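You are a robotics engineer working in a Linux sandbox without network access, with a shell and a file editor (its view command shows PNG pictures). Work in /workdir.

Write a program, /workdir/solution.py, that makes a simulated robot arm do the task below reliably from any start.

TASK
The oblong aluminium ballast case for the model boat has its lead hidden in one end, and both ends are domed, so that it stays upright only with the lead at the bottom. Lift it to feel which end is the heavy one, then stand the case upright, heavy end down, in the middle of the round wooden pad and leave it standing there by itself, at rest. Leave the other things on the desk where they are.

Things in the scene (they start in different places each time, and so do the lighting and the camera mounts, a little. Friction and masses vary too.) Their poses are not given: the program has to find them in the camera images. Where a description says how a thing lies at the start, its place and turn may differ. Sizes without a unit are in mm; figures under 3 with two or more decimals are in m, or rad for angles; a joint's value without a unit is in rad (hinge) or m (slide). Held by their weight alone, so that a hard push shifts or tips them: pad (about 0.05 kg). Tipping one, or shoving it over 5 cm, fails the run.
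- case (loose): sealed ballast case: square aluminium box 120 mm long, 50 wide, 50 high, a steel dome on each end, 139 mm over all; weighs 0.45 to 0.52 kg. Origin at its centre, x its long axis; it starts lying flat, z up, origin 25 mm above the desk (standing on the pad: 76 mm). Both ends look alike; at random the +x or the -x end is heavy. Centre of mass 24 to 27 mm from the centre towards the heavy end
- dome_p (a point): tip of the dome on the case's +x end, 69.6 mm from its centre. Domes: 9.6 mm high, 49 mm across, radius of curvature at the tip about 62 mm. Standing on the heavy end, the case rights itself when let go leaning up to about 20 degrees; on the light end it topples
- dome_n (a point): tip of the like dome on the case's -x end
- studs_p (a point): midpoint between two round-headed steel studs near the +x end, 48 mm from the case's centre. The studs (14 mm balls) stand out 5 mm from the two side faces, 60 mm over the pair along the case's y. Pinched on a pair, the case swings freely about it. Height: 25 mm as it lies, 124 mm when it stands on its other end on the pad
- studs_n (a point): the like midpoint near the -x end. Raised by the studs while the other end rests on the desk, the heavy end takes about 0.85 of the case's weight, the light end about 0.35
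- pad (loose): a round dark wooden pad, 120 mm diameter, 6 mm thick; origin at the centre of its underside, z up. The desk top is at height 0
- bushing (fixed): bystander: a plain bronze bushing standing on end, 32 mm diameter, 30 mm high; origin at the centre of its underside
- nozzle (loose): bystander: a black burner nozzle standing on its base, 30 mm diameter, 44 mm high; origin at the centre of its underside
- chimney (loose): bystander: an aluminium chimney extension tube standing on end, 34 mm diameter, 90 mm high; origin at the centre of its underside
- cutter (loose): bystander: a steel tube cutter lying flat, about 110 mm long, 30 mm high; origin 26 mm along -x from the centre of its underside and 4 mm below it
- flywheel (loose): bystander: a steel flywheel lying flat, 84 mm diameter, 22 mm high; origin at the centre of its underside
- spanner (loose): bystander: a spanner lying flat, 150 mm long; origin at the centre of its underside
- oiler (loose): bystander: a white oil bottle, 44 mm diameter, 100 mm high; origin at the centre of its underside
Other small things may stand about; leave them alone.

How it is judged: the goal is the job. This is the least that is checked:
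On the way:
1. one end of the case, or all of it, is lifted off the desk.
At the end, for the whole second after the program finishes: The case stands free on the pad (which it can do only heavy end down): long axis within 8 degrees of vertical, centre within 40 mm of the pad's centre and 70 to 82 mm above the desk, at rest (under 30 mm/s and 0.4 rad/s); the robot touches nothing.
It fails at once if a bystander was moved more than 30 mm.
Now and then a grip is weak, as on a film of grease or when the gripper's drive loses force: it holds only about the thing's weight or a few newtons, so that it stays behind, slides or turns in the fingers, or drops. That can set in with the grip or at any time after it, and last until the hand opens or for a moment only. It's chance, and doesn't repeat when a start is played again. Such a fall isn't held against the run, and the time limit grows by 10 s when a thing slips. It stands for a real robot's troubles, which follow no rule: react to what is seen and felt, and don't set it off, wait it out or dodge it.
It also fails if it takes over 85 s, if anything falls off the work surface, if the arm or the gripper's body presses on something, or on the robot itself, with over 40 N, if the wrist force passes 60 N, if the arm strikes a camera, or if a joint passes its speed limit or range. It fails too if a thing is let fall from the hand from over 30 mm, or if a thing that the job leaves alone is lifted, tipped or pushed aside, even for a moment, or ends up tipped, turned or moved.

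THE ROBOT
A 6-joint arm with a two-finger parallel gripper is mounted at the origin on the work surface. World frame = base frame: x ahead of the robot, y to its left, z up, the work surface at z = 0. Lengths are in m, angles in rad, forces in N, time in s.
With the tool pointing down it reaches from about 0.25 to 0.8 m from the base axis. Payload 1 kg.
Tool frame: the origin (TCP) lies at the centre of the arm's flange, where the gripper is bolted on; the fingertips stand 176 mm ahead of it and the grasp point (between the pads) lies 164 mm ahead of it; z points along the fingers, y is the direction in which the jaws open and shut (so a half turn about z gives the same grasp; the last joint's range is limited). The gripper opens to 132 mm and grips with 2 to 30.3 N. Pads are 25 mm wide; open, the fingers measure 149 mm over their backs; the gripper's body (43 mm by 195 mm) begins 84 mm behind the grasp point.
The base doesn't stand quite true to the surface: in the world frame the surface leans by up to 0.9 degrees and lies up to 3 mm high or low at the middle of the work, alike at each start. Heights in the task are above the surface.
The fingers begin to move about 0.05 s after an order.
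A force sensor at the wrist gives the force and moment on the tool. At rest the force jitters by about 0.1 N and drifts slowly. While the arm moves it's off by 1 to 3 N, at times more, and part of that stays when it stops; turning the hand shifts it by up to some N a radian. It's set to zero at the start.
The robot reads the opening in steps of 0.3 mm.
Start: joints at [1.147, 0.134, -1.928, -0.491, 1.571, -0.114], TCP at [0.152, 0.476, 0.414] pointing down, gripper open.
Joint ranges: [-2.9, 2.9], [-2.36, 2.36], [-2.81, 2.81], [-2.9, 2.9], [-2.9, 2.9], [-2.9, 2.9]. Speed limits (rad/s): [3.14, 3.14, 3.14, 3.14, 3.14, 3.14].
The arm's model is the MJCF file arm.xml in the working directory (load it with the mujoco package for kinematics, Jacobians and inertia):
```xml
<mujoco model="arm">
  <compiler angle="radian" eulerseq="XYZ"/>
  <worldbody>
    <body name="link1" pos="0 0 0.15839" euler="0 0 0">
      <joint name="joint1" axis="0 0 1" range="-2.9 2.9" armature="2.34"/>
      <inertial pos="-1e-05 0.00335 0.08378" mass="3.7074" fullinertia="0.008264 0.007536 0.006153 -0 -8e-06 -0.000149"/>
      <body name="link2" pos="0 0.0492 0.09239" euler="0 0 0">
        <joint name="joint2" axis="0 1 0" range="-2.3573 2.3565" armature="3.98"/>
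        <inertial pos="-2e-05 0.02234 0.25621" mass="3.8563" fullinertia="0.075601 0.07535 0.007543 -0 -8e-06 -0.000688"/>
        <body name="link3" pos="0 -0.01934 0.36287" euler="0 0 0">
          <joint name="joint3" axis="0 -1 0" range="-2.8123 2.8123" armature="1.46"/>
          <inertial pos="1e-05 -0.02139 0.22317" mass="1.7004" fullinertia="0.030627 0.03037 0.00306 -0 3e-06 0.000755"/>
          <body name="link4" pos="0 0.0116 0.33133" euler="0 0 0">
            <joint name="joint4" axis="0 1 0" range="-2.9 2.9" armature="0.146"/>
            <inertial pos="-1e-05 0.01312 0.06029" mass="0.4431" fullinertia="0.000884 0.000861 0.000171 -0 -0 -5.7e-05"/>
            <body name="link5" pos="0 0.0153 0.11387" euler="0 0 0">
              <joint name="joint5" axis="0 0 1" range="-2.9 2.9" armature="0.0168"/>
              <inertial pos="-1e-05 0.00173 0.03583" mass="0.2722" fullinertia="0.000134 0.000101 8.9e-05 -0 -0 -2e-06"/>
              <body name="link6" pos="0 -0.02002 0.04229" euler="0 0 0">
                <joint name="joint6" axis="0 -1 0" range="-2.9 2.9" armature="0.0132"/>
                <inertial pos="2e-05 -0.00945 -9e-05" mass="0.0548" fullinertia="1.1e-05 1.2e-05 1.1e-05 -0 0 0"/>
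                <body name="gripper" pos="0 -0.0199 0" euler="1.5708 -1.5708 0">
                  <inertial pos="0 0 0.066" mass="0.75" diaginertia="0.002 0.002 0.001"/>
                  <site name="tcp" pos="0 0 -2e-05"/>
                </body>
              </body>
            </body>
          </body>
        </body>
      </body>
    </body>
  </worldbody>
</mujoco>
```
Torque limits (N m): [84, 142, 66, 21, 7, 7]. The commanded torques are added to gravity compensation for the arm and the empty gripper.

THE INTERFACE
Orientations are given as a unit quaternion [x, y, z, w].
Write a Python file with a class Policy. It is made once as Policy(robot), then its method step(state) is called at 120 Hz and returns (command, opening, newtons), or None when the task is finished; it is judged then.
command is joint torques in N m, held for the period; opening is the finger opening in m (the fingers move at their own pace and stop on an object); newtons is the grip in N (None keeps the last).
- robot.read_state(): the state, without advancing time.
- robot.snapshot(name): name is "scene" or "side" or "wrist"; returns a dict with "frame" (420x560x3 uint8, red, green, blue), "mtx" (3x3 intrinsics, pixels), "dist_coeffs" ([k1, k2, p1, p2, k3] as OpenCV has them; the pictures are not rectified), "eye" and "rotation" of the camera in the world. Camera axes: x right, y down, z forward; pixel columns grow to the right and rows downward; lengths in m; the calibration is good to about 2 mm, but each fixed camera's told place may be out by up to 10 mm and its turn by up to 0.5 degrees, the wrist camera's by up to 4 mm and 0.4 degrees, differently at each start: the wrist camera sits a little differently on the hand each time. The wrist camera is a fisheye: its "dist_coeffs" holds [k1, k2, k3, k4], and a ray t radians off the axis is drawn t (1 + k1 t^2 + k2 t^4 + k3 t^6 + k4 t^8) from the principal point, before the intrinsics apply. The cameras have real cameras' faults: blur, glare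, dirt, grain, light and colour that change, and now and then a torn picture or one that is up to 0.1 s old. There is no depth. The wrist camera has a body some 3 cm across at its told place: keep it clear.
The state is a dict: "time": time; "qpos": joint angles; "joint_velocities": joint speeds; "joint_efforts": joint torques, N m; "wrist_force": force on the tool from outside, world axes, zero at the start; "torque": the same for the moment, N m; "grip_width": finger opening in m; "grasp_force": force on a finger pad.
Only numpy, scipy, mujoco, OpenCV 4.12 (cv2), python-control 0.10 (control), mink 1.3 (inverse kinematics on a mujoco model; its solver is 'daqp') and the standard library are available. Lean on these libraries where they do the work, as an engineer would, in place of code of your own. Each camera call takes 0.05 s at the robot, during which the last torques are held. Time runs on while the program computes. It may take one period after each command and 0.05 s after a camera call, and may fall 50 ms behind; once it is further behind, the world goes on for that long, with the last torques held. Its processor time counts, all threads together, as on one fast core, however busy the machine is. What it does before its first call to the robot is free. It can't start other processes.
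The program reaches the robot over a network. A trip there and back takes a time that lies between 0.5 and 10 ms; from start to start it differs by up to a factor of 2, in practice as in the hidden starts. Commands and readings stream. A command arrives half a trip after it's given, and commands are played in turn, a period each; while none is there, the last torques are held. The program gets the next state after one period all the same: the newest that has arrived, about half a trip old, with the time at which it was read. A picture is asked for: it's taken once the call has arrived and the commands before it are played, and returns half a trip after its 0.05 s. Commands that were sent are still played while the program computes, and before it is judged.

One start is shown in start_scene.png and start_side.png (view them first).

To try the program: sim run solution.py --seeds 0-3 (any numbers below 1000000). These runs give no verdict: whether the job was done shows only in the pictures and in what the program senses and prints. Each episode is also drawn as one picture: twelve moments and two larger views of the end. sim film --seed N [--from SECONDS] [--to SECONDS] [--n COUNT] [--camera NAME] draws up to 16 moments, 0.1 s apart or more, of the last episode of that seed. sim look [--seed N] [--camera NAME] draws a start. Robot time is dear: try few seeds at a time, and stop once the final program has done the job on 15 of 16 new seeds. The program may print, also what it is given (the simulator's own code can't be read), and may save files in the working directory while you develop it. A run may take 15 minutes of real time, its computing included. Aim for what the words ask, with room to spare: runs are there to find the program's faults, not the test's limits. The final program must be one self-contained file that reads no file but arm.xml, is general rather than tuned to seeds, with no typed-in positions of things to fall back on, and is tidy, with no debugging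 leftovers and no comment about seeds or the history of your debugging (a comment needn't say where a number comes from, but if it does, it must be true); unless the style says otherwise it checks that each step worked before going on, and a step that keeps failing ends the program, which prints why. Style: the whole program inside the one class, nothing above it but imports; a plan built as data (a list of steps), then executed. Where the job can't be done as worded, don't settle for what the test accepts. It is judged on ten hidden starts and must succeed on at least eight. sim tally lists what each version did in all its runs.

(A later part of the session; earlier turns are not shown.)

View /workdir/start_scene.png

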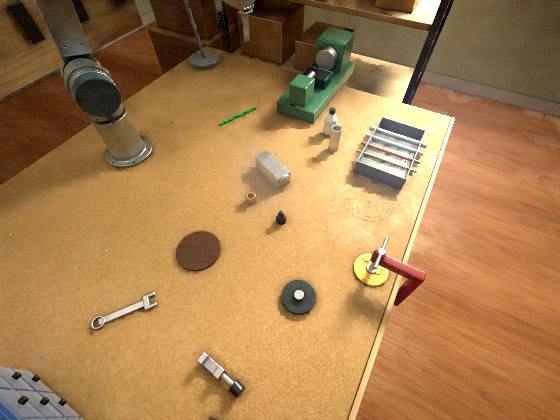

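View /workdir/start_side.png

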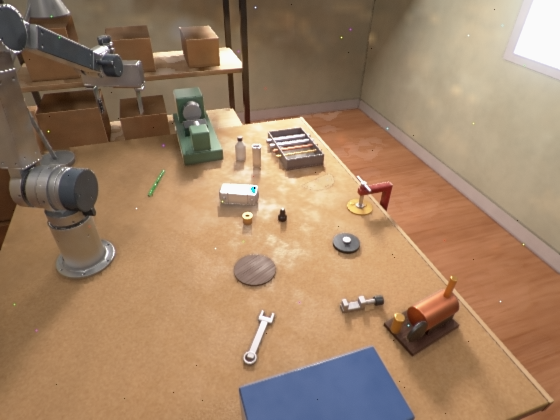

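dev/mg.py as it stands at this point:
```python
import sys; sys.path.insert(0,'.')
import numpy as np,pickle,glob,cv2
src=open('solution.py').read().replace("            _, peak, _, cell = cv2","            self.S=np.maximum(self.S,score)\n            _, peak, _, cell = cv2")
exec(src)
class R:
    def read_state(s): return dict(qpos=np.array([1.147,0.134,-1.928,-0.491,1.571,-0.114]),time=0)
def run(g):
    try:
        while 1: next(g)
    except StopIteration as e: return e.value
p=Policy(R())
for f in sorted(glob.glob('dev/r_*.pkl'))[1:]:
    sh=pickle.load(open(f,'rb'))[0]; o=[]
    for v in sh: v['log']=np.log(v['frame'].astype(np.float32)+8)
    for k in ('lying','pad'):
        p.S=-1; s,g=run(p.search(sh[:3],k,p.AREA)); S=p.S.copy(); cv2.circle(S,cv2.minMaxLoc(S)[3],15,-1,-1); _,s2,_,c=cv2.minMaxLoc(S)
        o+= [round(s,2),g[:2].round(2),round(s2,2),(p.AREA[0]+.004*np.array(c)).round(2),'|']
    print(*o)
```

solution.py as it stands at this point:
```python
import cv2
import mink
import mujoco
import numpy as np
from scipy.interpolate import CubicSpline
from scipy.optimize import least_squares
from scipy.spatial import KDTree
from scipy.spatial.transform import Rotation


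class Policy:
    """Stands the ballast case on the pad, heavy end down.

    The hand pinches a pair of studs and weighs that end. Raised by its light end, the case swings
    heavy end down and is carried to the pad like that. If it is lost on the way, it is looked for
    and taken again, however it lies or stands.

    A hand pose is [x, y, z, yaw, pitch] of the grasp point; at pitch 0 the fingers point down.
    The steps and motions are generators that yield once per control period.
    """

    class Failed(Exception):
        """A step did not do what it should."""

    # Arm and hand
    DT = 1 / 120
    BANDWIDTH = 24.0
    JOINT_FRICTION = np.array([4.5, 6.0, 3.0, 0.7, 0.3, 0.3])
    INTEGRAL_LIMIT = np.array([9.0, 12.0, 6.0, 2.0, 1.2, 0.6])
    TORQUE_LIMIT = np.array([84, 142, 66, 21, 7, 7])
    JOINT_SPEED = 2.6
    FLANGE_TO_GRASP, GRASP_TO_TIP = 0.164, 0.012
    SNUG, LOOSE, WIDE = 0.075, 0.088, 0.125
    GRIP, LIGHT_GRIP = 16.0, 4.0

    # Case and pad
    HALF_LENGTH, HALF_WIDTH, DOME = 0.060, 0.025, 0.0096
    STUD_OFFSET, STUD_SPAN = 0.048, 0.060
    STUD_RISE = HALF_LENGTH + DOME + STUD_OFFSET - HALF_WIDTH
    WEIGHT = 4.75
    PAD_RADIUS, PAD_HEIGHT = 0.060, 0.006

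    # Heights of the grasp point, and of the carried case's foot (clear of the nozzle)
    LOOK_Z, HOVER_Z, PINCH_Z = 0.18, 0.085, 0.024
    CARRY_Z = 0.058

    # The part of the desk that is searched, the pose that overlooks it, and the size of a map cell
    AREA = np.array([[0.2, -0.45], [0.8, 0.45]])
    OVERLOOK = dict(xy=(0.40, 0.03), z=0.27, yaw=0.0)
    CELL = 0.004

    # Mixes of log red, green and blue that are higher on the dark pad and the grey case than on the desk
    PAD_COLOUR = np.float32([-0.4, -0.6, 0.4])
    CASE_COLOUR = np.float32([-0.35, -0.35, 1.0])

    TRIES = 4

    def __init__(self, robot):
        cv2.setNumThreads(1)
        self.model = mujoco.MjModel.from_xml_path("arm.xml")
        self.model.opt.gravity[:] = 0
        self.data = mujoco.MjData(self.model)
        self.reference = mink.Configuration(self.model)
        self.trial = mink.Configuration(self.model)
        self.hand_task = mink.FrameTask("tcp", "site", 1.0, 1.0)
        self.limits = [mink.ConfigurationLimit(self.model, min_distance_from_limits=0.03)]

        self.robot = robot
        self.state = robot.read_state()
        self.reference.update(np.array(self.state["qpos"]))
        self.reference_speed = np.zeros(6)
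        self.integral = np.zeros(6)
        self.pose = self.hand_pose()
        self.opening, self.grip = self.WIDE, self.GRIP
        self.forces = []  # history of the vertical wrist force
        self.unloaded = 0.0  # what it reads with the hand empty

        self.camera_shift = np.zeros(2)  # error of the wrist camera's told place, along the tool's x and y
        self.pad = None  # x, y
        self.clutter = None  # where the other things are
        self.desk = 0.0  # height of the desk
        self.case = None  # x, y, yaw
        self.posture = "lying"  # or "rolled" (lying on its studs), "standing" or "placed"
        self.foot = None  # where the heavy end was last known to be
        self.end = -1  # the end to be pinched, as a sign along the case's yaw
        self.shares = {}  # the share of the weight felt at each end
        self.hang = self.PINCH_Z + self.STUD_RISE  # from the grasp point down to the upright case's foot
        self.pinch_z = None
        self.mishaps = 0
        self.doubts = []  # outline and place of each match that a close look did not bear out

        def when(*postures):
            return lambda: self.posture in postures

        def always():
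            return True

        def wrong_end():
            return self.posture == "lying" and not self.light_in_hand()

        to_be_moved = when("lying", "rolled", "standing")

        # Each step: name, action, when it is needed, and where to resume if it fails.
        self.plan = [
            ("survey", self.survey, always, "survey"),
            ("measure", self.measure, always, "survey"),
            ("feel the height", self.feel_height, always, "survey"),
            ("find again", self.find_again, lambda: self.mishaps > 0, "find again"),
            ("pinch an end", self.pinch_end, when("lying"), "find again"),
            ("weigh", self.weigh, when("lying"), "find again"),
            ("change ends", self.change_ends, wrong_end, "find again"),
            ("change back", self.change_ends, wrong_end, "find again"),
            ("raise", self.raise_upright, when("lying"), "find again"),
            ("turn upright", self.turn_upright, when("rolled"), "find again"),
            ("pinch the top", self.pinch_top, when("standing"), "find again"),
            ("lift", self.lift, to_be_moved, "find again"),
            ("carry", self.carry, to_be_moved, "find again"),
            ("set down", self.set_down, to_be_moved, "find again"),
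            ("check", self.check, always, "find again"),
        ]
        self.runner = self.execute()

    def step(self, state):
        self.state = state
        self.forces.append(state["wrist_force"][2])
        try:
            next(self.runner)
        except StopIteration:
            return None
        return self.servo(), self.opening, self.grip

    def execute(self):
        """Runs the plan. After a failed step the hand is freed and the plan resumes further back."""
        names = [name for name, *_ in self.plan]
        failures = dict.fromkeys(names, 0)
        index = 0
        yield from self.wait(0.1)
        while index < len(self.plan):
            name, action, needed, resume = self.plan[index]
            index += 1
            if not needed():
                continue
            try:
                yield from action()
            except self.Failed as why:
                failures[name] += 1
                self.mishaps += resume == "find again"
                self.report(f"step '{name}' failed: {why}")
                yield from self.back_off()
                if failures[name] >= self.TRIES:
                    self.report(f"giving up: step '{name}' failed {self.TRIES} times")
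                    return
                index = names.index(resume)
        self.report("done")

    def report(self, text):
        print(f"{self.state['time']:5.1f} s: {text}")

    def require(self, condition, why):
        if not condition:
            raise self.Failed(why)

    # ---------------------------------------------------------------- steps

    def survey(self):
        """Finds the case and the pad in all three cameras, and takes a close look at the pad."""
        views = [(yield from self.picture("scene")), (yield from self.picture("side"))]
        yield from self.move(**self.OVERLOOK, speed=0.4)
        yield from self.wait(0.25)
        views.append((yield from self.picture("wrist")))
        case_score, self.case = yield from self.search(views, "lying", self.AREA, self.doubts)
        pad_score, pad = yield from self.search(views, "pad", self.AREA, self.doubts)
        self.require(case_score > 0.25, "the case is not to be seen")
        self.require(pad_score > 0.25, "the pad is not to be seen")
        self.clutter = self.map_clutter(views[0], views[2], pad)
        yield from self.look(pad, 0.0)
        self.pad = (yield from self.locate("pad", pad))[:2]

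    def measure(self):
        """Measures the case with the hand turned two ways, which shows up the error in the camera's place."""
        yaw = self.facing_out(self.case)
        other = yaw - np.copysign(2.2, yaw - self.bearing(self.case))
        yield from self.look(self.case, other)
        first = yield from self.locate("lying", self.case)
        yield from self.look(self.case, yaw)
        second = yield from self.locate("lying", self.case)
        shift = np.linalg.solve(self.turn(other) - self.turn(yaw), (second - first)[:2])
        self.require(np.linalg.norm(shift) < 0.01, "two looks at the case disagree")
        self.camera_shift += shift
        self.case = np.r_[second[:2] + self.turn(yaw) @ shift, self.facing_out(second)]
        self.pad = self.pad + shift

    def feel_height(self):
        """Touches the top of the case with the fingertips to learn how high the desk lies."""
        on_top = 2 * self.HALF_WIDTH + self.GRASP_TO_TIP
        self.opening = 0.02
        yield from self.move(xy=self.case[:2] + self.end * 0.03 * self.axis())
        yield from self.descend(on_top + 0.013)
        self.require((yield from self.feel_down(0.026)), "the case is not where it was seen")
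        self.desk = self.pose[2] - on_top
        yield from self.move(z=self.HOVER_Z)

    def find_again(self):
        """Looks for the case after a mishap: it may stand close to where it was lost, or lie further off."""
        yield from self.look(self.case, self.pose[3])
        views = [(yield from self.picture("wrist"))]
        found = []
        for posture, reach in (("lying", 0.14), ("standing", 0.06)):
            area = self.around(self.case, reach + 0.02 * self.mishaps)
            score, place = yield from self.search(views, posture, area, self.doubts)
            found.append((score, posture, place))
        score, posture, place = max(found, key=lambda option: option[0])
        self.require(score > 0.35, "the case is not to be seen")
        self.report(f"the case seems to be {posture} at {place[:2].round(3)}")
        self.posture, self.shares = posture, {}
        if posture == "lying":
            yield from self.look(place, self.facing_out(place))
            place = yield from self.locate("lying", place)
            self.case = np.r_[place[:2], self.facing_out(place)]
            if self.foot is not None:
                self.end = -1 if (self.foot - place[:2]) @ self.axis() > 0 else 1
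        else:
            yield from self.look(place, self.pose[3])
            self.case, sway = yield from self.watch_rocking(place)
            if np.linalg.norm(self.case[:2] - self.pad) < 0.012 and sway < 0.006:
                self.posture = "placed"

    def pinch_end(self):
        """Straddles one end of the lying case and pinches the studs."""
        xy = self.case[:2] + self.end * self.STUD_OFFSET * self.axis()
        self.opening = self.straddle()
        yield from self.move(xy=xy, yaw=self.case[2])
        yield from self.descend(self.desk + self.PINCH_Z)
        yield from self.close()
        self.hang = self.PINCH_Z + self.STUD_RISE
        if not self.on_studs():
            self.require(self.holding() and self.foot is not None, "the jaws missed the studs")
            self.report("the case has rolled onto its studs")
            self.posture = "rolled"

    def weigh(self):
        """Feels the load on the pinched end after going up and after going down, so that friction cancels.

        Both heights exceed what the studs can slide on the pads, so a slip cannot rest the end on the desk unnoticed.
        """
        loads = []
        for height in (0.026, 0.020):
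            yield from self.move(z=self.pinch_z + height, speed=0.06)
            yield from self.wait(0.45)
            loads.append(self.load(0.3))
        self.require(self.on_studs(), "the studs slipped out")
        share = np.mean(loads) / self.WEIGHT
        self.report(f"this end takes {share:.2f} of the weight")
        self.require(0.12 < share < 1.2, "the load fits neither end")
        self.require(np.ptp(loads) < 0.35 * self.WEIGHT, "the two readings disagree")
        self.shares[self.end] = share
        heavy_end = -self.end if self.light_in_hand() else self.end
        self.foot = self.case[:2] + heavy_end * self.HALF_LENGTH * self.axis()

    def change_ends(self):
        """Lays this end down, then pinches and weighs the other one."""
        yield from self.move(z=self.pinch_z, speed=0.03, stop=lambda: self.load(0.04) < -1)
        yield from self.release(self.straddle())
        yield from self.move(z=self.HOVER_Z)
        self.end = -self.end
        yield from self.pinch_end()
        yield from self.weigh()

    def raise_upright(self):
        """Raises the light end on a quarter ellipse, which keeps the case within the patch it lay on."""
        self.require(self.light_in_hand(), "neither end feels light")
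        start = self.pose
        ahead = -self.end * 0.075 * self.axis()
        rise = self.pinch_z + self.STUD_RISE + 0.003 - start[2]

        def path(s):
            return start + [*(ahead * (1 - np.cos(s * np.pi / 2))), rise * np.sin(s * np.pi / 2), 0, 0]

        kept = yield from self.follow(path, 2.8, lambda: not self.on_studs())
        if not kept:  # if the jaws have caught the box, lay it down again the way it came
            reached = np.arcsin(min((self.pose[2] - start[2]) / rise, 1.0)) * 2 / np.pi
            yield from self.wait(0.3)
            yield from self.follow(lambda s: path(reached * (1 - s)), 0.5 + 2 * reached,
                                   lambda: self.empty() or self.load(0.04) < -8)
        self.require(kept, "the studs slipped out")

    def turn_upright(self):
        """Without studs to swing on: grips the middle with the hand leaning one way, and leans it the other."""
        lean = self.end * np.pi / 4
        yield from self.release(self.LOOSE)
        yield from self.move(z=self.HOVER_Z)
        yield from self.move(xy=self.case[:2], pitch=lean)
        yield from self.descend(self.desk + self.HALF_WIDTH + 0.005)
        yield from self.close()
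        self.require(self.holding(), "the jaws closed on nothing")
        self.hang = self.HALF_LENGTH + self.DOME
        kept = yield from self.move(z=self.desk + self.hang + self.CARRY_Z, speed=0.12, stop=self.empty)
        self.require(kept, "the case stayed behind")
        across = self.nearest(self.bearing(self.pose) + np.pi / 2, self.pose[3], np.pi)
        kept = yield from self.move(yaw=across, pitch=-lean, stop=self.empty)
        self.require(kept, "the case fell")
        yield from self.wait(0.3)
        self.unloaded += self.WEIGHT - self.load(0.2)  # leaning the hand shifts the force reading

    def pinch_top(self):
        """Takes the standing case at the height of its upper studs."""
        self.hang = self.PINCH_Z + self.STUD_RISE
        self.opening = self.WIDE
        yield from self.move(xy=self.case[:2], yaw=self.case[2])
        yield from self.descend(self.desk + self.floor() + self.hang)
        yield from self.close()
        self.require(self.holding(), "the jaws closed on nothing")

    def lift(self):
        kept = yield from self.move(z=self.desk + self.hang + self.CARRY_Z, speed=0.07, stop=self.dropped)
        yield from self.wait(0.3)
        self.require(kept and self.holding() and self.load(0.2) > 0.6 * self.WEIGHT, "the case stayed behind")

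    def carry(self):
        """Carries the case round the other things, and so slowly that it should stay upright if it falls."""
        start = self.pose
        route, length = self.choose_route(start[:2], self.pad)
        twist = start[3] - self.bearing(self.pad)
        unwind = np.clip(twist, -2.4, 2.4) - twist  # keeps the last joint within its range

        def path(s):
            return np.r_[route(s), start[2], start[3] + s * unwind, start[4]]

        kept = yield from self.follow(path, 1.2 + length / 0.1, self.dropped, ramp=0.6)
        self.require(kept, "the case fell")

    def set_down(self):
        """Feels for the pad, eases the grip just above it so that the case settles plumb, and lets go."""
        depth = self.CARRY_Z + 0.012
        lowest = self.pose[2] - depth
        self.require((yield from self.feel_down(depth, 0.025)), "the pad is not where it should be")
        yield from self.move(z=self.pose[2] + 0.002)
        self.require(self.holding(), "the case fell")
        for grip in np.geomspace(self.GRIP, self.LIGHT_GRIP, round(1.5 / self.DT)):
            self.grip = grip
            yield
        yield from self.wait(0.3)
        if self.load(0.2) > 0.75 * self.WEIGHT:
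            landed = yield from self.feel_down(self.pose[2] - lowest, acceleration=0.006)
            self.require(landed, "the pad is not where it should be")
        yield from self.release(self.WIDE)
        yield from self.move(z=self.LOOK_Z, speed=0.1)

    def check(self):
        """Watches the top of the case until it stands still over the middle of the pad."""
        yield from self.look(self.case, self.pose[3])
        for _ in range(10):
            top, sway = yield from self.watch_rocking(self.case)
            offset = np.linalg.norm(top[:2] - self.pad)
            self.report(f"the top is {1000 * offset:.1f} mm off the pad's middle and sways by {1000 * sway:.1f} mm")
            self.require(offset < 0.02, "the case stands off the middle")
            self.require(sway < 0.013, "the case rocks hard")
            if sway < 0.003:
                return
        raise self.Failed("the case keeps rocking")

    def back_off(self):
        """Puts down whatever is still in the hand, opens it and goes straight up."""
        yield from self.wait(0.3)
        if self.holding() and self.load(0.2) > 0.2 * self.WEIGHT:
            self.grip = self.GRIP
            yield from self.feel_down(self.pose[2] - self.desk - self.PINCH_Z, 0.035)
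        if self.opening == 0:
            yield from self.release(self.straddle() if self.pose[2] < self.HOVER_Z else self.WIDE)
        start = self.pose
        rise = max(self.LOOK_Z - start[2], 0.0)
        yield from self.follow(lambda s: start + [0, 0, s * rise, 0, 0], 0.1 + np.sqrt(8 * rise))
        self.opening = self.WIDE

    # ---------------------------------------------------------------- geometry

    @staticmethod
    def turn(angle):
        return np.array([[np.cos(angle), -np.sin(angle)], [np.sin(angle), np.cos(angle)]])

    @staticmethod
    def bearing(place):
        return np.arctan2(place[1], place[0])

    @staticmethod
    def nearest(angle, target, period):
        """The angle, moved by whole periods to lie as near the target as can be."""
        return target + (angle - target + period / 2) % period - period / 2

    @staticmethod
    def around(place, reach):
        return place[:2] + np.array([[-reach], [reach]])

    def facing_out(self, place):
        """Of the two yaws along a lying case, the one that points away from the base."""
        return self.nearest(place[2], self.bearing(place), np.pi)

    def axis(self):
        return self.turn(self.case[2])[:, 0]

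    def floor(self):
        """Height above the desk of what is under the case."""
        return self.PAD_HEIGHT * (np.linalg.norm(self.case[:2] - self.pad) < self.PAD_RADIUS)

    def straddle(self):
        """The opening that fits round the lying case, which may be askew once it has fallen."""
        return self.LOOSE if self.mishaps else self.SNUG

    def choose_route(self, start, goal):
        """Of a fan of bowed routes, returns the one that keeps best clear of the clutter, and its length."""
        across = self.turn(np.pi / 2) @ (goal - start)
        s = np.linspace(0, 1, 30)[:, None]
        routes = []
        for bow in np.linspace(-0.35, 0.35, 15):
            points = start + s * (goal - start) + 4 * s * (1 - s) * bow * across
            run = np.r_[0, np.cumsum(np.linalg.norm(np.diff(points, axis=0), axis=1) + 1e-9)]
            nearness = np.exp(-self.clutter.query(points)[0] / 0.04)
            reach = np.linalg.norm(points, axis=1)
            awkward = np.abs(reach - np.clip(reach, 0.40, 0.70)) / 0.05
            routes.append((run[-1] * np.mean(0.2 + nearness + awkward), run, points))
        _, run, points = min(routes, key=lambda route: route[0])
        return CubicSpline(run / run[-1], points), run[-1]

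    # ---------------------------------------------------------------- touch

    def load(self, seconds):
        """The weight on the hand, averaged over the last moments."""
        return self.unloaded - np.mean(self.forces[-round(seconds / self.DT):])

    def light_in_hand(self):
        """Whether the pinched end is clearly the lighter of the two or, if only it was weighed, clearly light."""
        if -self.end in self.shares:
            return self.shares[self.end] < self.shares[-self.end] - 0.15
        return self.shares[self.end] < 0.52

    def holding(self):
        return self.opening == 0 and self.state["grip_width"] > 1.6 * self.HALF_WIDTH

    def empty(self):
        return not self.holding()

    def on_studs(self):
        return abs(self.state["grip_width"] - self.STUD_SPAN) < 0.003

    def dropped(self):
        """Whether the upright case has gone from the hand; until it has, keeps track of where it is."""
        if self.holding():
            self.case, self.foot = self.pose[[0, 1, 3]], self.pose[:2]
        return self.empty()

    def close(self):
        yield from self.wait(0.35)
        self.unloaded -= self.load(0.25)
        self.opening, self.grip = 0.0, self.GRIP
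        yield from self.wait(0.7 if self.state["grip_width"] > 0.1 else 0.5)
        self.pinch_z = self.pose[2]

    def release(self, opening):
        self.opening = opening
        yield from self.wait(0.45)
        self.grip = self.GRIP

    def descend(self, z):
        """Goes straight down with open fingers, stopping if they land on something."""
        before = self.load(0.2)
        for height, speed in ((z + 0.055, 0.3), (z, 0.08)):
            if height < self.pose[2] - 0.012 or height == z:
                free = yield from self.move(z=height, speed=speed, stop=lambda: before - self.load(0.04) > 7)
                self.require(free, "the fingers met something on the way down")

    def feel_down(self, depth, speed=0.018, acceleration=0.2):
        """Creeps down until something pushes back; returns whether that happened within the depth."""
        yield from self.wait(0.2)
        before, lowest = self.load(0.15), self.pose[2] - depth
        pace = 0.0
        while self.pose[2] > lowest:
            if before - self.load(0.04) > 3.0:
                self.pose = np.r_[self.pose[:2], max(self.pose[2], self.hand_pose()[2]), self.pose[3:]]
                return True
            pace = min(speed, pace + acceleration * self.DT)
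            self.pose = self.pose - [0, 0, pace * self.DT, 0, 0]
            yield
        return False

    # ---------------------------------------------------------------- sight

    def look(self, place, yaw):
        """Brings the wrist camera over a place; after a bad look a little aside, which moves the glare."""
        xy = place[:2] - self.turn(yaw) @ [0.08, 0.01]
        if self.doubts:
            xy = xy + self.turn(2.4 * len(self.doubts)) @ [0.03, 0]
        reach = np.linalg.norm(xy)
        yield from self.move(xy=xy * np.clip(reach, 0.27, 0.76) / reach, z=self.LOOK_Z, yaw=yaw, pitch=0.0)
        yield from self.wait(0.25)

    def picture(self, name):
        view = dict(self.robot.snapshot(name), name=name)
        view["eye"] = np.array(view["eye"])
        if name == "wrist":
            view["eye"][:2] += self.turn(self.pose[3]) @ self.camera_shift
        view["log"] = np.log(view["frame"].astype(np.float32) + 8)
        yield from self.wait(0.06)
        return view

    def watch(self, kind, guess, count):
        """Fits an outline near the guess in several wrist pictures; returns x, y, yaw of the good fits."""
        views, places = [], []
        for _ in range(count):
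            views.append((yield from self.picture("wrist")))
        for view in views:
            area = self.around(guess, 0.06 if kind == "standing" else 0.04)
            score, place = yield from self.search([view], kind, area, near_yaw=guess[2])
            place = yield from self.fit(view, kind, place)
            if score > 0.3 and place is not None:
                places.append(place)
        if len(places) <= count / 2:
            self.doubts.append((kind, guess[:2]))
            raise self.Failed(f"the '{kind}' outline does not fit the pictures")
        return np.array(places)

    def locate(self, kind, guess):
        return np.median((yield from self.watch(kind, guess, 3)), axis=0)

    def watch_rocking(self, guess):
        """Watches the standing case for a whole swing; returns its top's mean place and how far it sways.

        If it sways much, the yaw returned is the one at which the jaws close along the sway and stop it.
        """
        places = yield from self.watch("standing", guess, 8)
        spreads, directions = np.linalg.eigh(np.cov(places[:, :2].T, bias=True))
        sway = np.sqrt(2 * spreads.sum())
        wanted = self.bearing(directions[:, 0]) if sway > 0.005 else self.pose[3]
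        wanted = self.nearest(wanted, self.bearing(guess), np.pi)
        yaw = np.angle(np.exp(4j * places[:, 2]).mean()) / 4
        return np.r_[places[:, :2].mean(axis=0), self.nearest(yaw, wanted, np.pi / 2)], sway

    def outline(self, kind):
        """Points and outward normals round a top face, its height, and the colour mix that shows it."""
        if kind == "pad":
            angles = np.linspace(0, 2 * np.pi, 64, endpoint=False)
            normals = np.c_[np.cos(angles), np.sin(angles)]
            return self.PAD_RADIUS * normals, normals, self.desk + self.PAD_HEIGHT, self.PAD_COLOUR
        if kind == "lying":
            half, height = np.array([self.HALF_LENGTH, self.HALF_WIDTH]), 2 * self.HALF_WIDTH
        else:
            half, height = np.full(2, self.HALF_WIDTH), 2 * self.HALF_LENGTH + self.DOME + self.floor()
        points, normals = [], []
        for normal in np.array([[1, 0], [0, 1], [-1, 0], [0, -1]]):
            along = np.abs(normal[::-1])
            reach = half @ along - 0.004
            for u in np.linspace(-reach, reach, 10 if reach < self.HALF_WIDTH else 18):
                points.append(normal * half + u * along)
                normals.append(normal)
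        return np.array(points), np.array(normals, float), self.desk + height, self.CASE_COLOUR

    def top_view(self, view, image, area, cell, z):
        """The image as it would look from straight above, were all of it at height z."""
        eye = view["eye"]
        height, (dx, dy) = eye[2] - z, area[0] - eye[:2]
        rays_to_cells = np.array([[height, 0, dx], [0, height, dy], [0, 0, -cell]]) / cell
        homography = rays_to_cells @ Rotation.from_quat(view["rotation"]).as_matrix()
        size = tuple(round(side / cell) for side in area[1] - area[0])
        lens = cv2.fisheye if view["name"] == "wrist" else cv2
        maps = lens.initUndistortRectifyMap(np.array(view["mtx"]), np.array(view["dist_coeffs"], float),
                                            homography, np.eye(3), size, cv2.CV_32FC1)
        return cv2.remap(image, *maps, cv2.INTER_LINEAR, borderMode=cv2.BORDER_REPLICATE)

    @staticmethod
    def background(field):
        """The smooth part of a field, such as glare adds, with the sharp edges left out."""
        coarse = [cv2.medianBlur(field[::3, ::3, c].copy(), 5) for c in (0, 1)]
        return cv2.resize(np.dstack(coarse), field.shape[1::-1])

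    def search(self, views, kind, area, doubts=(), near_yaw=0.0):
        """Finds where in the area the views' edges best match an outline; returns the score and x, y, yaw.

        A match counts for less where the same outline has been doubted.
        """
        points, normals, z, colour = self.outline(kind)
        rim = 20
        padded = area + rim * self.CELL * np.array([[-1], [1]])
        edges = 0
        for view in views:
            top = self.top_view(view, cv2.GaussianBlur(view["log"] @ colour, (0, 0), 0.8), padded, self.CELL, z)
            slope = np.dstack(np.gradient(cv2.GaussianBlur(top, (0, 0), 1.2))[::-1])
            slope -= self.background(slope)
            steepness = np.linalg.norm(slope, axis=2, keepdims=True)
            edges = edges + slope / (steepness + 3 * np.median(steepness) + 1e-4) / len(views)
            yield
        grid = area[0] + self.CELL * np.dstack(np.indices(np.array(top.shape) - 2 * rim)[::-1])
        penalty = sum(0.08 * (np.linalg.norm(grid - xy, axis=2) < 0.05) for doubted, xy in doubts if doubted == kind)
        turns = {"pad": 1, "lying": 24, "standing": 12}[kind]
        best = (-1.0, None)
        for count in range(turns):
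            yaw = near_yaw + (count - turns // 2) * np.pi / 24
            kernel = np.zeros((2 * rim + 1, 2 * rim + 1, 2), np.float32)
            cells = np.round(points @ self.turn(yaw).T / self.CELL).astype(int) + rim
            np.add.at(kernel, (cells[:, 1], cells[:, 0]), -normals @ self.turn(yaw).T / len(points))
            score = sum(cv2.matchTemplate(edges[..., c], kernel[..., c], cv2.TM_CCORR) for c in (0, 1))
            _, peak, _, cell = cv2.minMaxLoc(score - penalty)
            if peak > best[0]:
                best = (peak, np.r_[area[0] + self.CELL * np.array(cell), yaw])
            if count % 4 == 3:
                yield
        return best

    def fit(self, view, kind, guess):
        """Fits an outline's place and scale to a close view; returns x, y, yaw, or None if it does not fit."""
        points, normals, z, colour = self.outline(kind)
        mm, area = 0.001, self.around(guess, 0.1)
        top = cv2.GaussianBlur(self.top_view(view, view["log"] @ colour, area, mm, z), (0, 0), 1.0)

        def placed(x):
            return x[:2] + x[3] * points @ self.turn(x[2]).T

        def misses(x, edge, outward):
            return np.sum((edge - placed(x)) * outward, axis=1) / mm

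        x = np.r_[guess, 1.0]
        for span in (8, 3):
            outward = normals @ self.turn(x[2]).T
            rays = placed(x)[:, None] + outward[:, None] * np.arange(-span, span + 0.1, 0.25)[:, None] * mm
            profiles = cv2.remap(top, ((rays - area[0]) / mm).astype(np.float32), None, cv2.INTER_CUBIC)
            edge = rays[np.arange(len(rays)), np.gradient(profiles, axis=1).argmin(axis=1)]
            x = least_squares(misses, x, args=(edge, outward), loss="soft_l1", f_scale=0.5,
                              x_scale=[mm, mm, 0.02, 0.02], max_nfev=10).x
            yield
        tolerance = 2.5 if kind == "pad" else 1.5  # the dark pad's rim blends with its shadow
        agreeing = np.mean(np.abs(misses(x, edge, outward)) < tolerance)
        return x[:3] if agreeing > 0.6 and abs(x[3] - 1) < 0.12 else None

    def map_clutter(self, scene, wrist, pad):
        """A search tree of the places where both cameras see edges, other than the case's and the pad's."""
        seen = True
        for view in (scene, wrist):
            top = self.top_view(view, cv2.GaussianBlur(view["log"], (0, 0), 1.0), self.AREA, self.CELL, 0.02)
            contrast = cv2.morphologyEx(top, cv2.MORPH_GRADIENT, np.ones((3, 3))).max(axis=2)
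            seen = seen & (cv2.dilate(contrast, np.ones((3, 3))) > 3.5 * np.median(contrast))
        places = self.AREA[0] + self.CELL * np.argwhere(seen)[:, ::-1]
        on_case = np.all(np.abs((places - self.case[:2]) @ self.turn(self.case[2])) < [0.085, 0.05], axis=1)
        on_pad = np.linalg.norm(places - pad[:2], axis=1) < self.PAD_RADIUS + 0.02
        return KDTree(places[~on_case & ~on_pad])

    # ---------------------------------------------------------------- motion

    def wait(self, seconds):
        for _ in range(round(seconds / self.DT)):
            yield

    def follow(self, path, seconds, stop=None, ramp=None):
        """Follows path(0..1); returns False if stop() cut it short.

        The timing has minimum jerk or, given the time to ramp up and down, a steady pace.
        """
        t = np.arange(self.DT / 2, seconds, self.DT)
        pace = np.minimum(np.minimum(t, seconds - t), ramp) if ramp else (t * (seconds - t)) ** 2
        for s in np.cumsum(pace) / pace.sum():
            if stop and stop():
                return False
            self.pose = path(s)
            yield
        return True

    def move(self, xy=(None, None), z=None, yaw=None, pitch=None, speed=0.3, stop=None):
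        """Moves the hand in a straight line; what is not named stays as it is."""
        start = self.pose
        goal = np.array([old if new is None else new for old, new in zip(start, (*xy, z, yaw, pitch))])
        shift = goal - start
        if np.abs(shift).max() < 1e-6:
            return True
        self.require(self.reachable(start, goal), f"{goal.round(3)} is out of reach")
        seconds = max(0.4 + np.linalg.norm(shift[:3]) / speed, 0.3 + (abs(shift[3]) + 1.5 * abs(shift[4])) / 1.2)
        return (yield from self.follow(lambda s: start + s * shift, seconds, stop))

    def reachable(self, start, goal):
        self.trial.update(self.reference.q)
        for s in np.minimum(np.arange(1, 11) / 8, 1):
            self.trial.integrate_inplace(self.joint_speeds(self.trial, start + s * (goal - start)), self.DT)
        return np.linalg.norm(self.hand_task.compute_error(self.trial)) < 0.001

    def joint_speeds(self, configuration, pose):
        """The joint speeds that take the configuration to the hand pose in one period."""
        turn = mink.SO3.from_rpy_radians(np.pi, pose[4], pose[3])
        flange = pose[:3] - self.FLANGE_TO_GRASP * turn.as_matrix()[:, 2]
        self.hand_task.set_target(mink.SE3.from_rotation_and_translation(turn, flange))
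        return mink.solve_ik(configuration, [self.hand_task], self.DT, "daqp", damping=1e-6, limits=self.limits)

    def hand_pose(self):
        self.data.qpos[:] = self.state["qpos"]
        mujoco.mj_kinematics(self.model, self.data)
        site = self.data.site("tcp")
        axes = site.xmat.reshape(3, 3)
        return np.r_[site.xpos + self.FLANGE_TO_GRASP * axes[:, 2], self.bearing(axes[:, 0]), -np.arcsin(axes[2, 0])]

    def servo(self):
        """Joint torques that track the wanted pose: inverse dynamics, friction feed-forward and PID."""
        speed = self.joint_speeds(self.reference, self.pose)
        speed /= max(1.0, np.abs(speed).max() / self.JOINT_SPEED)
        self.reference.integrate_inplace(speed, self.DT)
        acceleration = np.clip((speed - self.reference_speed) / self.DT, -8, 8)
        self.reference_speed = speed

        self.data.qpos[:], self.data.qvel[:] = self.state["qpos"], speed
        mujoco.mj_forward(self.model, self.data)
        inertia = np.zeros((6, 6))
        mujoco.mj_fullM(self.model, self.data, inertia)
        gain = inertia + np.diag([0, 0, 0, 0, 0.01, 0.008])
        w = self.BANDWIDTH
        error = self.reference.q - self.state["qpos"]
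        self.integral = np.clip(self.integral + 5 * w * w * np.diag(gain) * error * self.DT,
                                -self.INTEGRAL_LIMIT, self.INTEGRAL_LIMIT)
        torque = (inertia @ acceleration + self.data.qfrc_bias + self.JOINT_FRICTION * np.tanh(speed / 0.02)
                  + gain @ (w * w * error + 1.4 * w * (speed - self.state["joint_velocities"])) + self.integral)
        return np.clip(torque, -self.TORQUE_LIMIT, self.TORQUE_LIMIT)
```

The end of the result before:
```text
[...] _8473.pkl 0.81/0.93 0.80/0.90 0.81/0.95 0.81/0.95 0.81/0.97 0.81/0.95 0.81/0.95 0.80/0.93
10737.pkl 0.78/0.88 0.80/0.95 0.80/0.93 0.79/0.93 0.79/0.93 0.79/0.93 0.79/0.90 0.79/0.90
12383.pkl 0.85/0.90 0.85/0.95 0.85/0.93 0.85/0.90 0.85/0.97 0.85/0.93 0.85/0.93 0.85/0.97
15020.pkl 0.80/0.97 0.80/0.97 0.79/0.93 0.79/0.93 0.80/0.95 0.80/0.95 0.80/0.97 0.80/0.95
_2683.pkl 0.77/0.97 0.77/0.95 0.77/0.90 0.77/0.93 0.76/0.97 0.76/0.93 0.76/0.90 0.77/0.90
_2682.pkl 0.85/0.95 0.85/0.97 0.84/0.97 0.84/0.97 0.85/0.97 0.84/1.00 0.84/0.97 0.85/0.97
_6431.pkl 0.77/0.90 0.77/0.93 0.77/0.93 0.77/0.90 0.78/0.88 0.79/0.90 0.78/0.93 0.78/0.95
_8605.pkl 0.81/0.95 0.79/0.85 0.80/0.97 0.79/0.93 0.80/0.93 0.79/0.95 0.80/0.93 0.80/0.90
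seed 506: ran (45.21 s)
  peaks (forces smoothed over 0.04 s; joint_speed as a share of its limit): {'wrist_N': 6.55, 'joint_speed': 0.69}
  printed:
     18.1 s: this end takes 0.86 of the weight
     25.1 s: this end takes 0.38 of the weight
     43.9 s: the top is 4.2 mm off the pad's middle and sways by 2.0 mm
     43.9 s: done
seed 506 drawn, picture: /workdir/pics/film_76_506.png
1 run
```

```bash
cd /workdir && cat > dev/sf.py <<'EOF'
exec(open('dev/cf.py').read().split("f=sorted")[0])
sh=pickle.load(open(glob.glob('dev/r_*11305.pkl')[0],'rb'))[0]
for v in sh: v['log']=np.log(v['frame'].astype(np.float32)+8)
_,g=run(p.search(sh[:3],'pad',p.AREA)); p.pad=g[:2]; p.case=g; p.desk=.003; v=sh[-1]
for m in ([-.35,-.35,1],[0,0,1]):
    p.CASE_COLOUR=np.float32(m)
    s2,g2=run(p.search([v],'standing',p.around(g,.06))); run(p.fit(v,'standing',g2)); x,a,top,e,area,z=p.dbg; print(s2,g2,x,a)
    c=cv2.resize(p.top_view(v,v['frame'],area,.001,z)[...,::-1],(560,560)); t=cv2.cvtColor(cv2.resize(cv2.normalize(top,None,0,255,cv2.NORM_MINMAX).astype(np.uint8),(560,560)),cv2.COLOR_GRAY2BGR)
    for q in e: cv2.circle(t,tuple(int(k) for k in (q+.5)*2.8),2,(0,0,255),-1)
    T.append(np.hstack([c,t]))
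cv2.imwrite('m.png',np.vstack(T))
EOF
python dev/sf.py
```

View /workdir/m.png

```text
0.6446316838264465 [ 0.48        0.086      -0.39269908] [ 0.47915125  0.08893764 -0.301553    0.83888267] 0.525
0.7483978271484375 [0.484      0.13       0.26179939] [0.48188378 0.13208808 0.25367452 0.991604  ] 0.925
```

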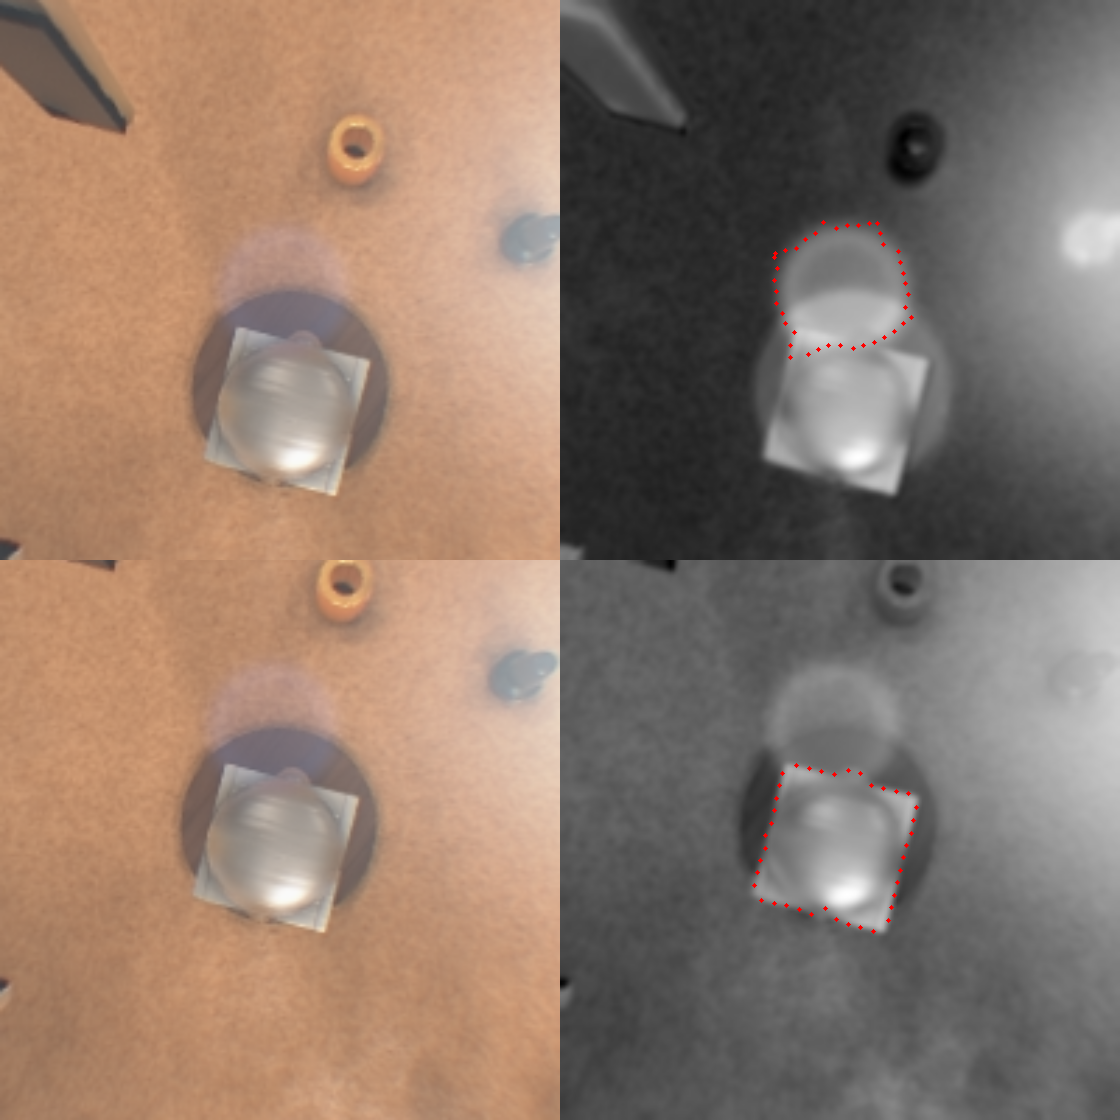

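```bash
cd /workdir && python - <<'EOF'
s=open('solution.py').read()
def rep(a,b):
    global s
    assert s.count(a)==1,(a,s.count(a)); s=s.replace(a,b)
rep("""    # Mixes of log red, green and blue that are higher on the dark pad and the grey case than on the desk
    PAD_COLOUR = np.float32([-0.4, -0.6, 0.4])
    CASE_COLOUR = np.float32([-0.35, -0.35, 1.0])
""","""    # Mixes of log red, green and blue that are higher on the dark pad and the grey case than round them.
    # Each has two, as glare or overexposure can blot out either.
    PAD_COLOURS = np.float32([[-0.4, -0.6, 0.4], [-1.0, 0.0, 0.6]])
    CASE_COLOURS = np.float32([[-0.7, 0.0, 1.0], [0.0, 0.0, 1.0]])
""")
rep(", self.PAD_COLOUR\n","\n"); rep(", self.CASE_COLOUR\n","\n")
rep("Points and outward normals round a top face, its height, and the colour mix that shows it.","Points and outward normals round a top face, and its height.")
rep("    def outline(self","""    def colours(self, kind):
        return self.PAD_COLOURS if kind == "pad" else self.CASE_COLOURS

    def outline(self""")
i=s.index("        for view in views:\n            area = self.around(guess"); j=s.index("        if len(places) <= count")
s=s[:i]+'''        area = self.around(guess, 0.06 if kind == "standing" else 0.04)
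        for view in views:
            best_score, best_place = 0.3, None
            for colour in self.colours(kind):
                score, place = yield from self.search([view], kind, area, colour=colour, near_yaw=guess[2])
                if score > best_score:
                    place = yield from self.fit(view, kind, colour, place)
                    if place is not None:
                        best_score, best_place = score, place
            if best_place is not None:
                places.append(best_place)
'''+s[j:]
rep("area, doubts=(), near_yaw=0.0):","area, doubts=(), colour=None, near_yaw=0.0):")
rep('''has been doubted.
        """
        points, normals, z, colour = self.outline(kind)
''','''has been doubted. Given no colour mix, all are used.
        """
        points, normals, z = self.outline(kind)
        mixes = self.colours(kind) if colour is None else [colour]
        images = [(view, view["log"] @ mix) for view in views for mix in mixes]
''')
rep('''        for view in views:
            top = self.top_view(view, cv2.GaussianBlur(view["log"] @ colour, (0, 0), 0.8), padded''','''        for view, image in images:
            top = self.top_view(view, cv2.GaussianBlur(image, (0, 0), 0.8), padded''')
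rep("1e-4) / len(views)","1e-4) / len(images)")
rep("def fit(self, view, kind, guess):","def fit(self, view, kind, colour, guess):")
rep("points, normals, z, colour = self.outline(kind)","points, normals, z = self.outline(kind)")
open('solution.py','w').write(s)
EOF
cat > dev/all.py <<'EOF'
import sys; sys.path.insert(0,'.')
import numpy as np,pickle,glob
from solution import Policy
class R:
    def read_state(s): return dict(qpos=np.array([1.147,0.134,-1.928,-0.491,1.571,-0.114]),time=0)
def run(g):
    try:
        while 1: next(g)
    except StopIteration as e: return e.value
class P(Policy):
    def picture(s,n):
        yield
        return s.feed.pop(0)
p=P(R()); rng=np.random.default_rng(0); np.set_printoptions(precision=1,suppress=True)
def aug(v,level):
    f=v['frame'].astype(np.float32)
    if level: f=np.clip(f*level/np.median(f[60:250,180:380,0])+rng.normal(0,5,f.shape),0,255).astype(np.float32)
    return dict(v,log=np.log(f+8))
out={}
for f in sorted(glob.glob('dev/r_*.pkl'))[1:]:
    sh=[aug(v,0) for v in pickle.load(open(f,'rb'))[0]]
    pad=run(p.search(sh[:3],'pad',p.AREA))[1]; case=run(p.search(sh[:3],'lying',p.AREA))[1]; p.pad=pad[:2]; p.case=pad
    T=[('pad',sh[3:6],pad)]
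    if len(sh)>9 and '7751' not in f and '20400' not in f: T+=[('lying',sh[6:9],case),('lying',sh[9:12],case)]
    if len(sh)>=20 and '20797' not in f: T+=[('standing',sh[-8:],pad)]
    for k,vs,g in T:
        ref=None
        for lv in (0,45,270):
            p.feed=[aug(v,lv) for v in vs]
            try:
                r=run(p.watch(k,g,len(vs))); m=np.median(r,0)[:2]; ref=m if ref is None else ref
                out.setdefault((k,lv),[]).append((len(r)/len(vs),1e3*np.linalg.norm(m-ref),1e3*np.linalg.norm(m-g[:2]),1e3*np.ptp(r[:,:2],axis=0).max()))
            except p.Failed: print('FAIL',f,k,lv)
for k,v in out.items(): v=np.array(v); print(k,len(v),'min share',v[:,0].min(),'max drift, from guess, spread',v[:,1:].max(0))
EOF
python dev/mg.py; python dev/all.py
```

```text
0.61 [0.48 0.06] 0.46 [0.77 0.31] | 0.87 [ 0.6  -0.06] 0.51 [ 0.78 -0.2 ] |
0.8 [0.44 0.1 ] 0.43 [0.55 0.4 ] | 0.84 [ 0.57 -0.2 ] 0.47 [ 0.8  -0.19] |
0.75 [ 0.59 -0.22] 0.36 [0.78 0.31] | 0.79 [0.48 0.14] 0.5 [ 0.78 -0.18] |
0.8 [ 0.55 -0.07] 0.46 [0.77 0.31] | 0.6 [0.55 0.28] 0.4 [ 0.71 -0.21] |
0.73 [ 0.5  -0.11] 0.41 [0.59 0.44] | 0.79 [0.54 0.19] 0.46 [ 0.79 -0.2 ] |
0.76 [0.44 0.31] 0.42 [0.57 0.45] | 0.85 [ 0.68 -0.12] 0.38 [ 0.8  -0.27] |
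0.58 [0.44 0.23] 0.49 [0.78 0.31] | 0.76 [ 0.62 -0.16] 0.37 [ 0.77 -0.27] |
0.65 [ 0.45 -0.19] 0.44 [0.6  0.44] | 0.71 [0.56 0.14] 0.52 [ 0.72 -0.27] |
0.58 [0.44 0.23] 0.48 [0.78 0.31] | 0.76 [ 0.62 -0.16] 0.37 [ 0.77 -0.27] |
0.74 [0.54 0.21] 0.39 [0.77 0.31] | 0.82 [ 0.48 -0.24] 0.41 [ 0.79 -0.19] |
0.82 [ 0.58 -0.15] 0.43 [0.57 0.44] | 0.88 [0.54 0.1 ] 0.53 [ 0.77 -0.2 ] |
0.65 [ 0.47 -0.28] 0.44 [0.77 0.3 ] | 0.6 [0.4  0.31] 0.33 [ 0.8  -0.16] |
0.59 [0.59 0.26] 0.47 [0.78 0.41] | 0.86 [ 0.62 -0.13] 0.46 [ 0.77 -0.22] |
0.83 [0.49 0.11] 0.5 [0.78 0.31] | 0.84 [ 0.56 -0.04] 0.52 [ 0.74 -0.17] |
0.68 [0.63 0.13] 0.41 [0.77 0.31] | 0.7 [ 0.54 -0.21] 0.4 [ 0.8  -0.16] |
0.66 [ 0.48 -0.11] 0.4 [0.76 0.31] | 0.7 [0.48 0.19] 0.41 [ 0.77 -0.19] |
0.55 [0.5  0.25] 0.41 [0.77 0.44] | 0.7 [ 0.46 -0.23] 0.4 [ 0.72 -0.17] |
0.79 [ 0.54 -0.23] 0.39 [0.76 0.41] | 0.77 [0.59 0.03] 0.51 [ 0.72 -0.13] |
0.48 [0.6  0.24] 0.33 [0.6  0.38] | 0.71 [ 0.63 -0.27] 0.45 [ 0.77 -0.25] |
0.82 [ 0.66 -0.05] 0.48 [0.78 0.31] | 0.79 [0.61 0.22] 0.51 [ 0.74 -0.24] |
0.58 [0.44 0.23] 0.48 [0.78 0.31] | 0.76 [ 0.62 -0.16] 0.37 [ 0.77 -0.27] |
0.59 [ 0.45 -0.22] 0.48 [0.78 0.31] | 0.58 [0.48 0.15] 0.46 [ 0.76 -0.19] |
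FAIL dev/r_1799216987_4330.pkl lying 270
('pad', 0) 22 min share 1.0 max drift, from guess, spread [ 0.  11.   1.1]
('pad', 45) 22 min share 1.0 max drift, from guess, spread [ 2.7 11.   2.5]
('pad', 270) 22 min share 1.0 max drift, from guess, spread [ 2.  11.1  2.1]
('lying', 0) 40 min share 1.0 max drift, from guess, spread [ 0.  14.4  0.5]
('lying', 45) 40 min share 1.0 max drift, from guess, spread [ 1.  14.2  1.4]
('lying', 270) 39 min share 1.0 max drift, from guess, spread [ 1.  14.2  0.8]
('standing', 0) 18 min share 1.0 max drift, from guess, spread [ 0.  13.8  5.4]
('standing', 45) 18 min share 1.0 max drift, from guess, spread [ 0.4 13.8  5.5]
('standing', 270) 18 min share 1.0 max drift, from guess, spread [ 0.5 13.5  5.4]
```

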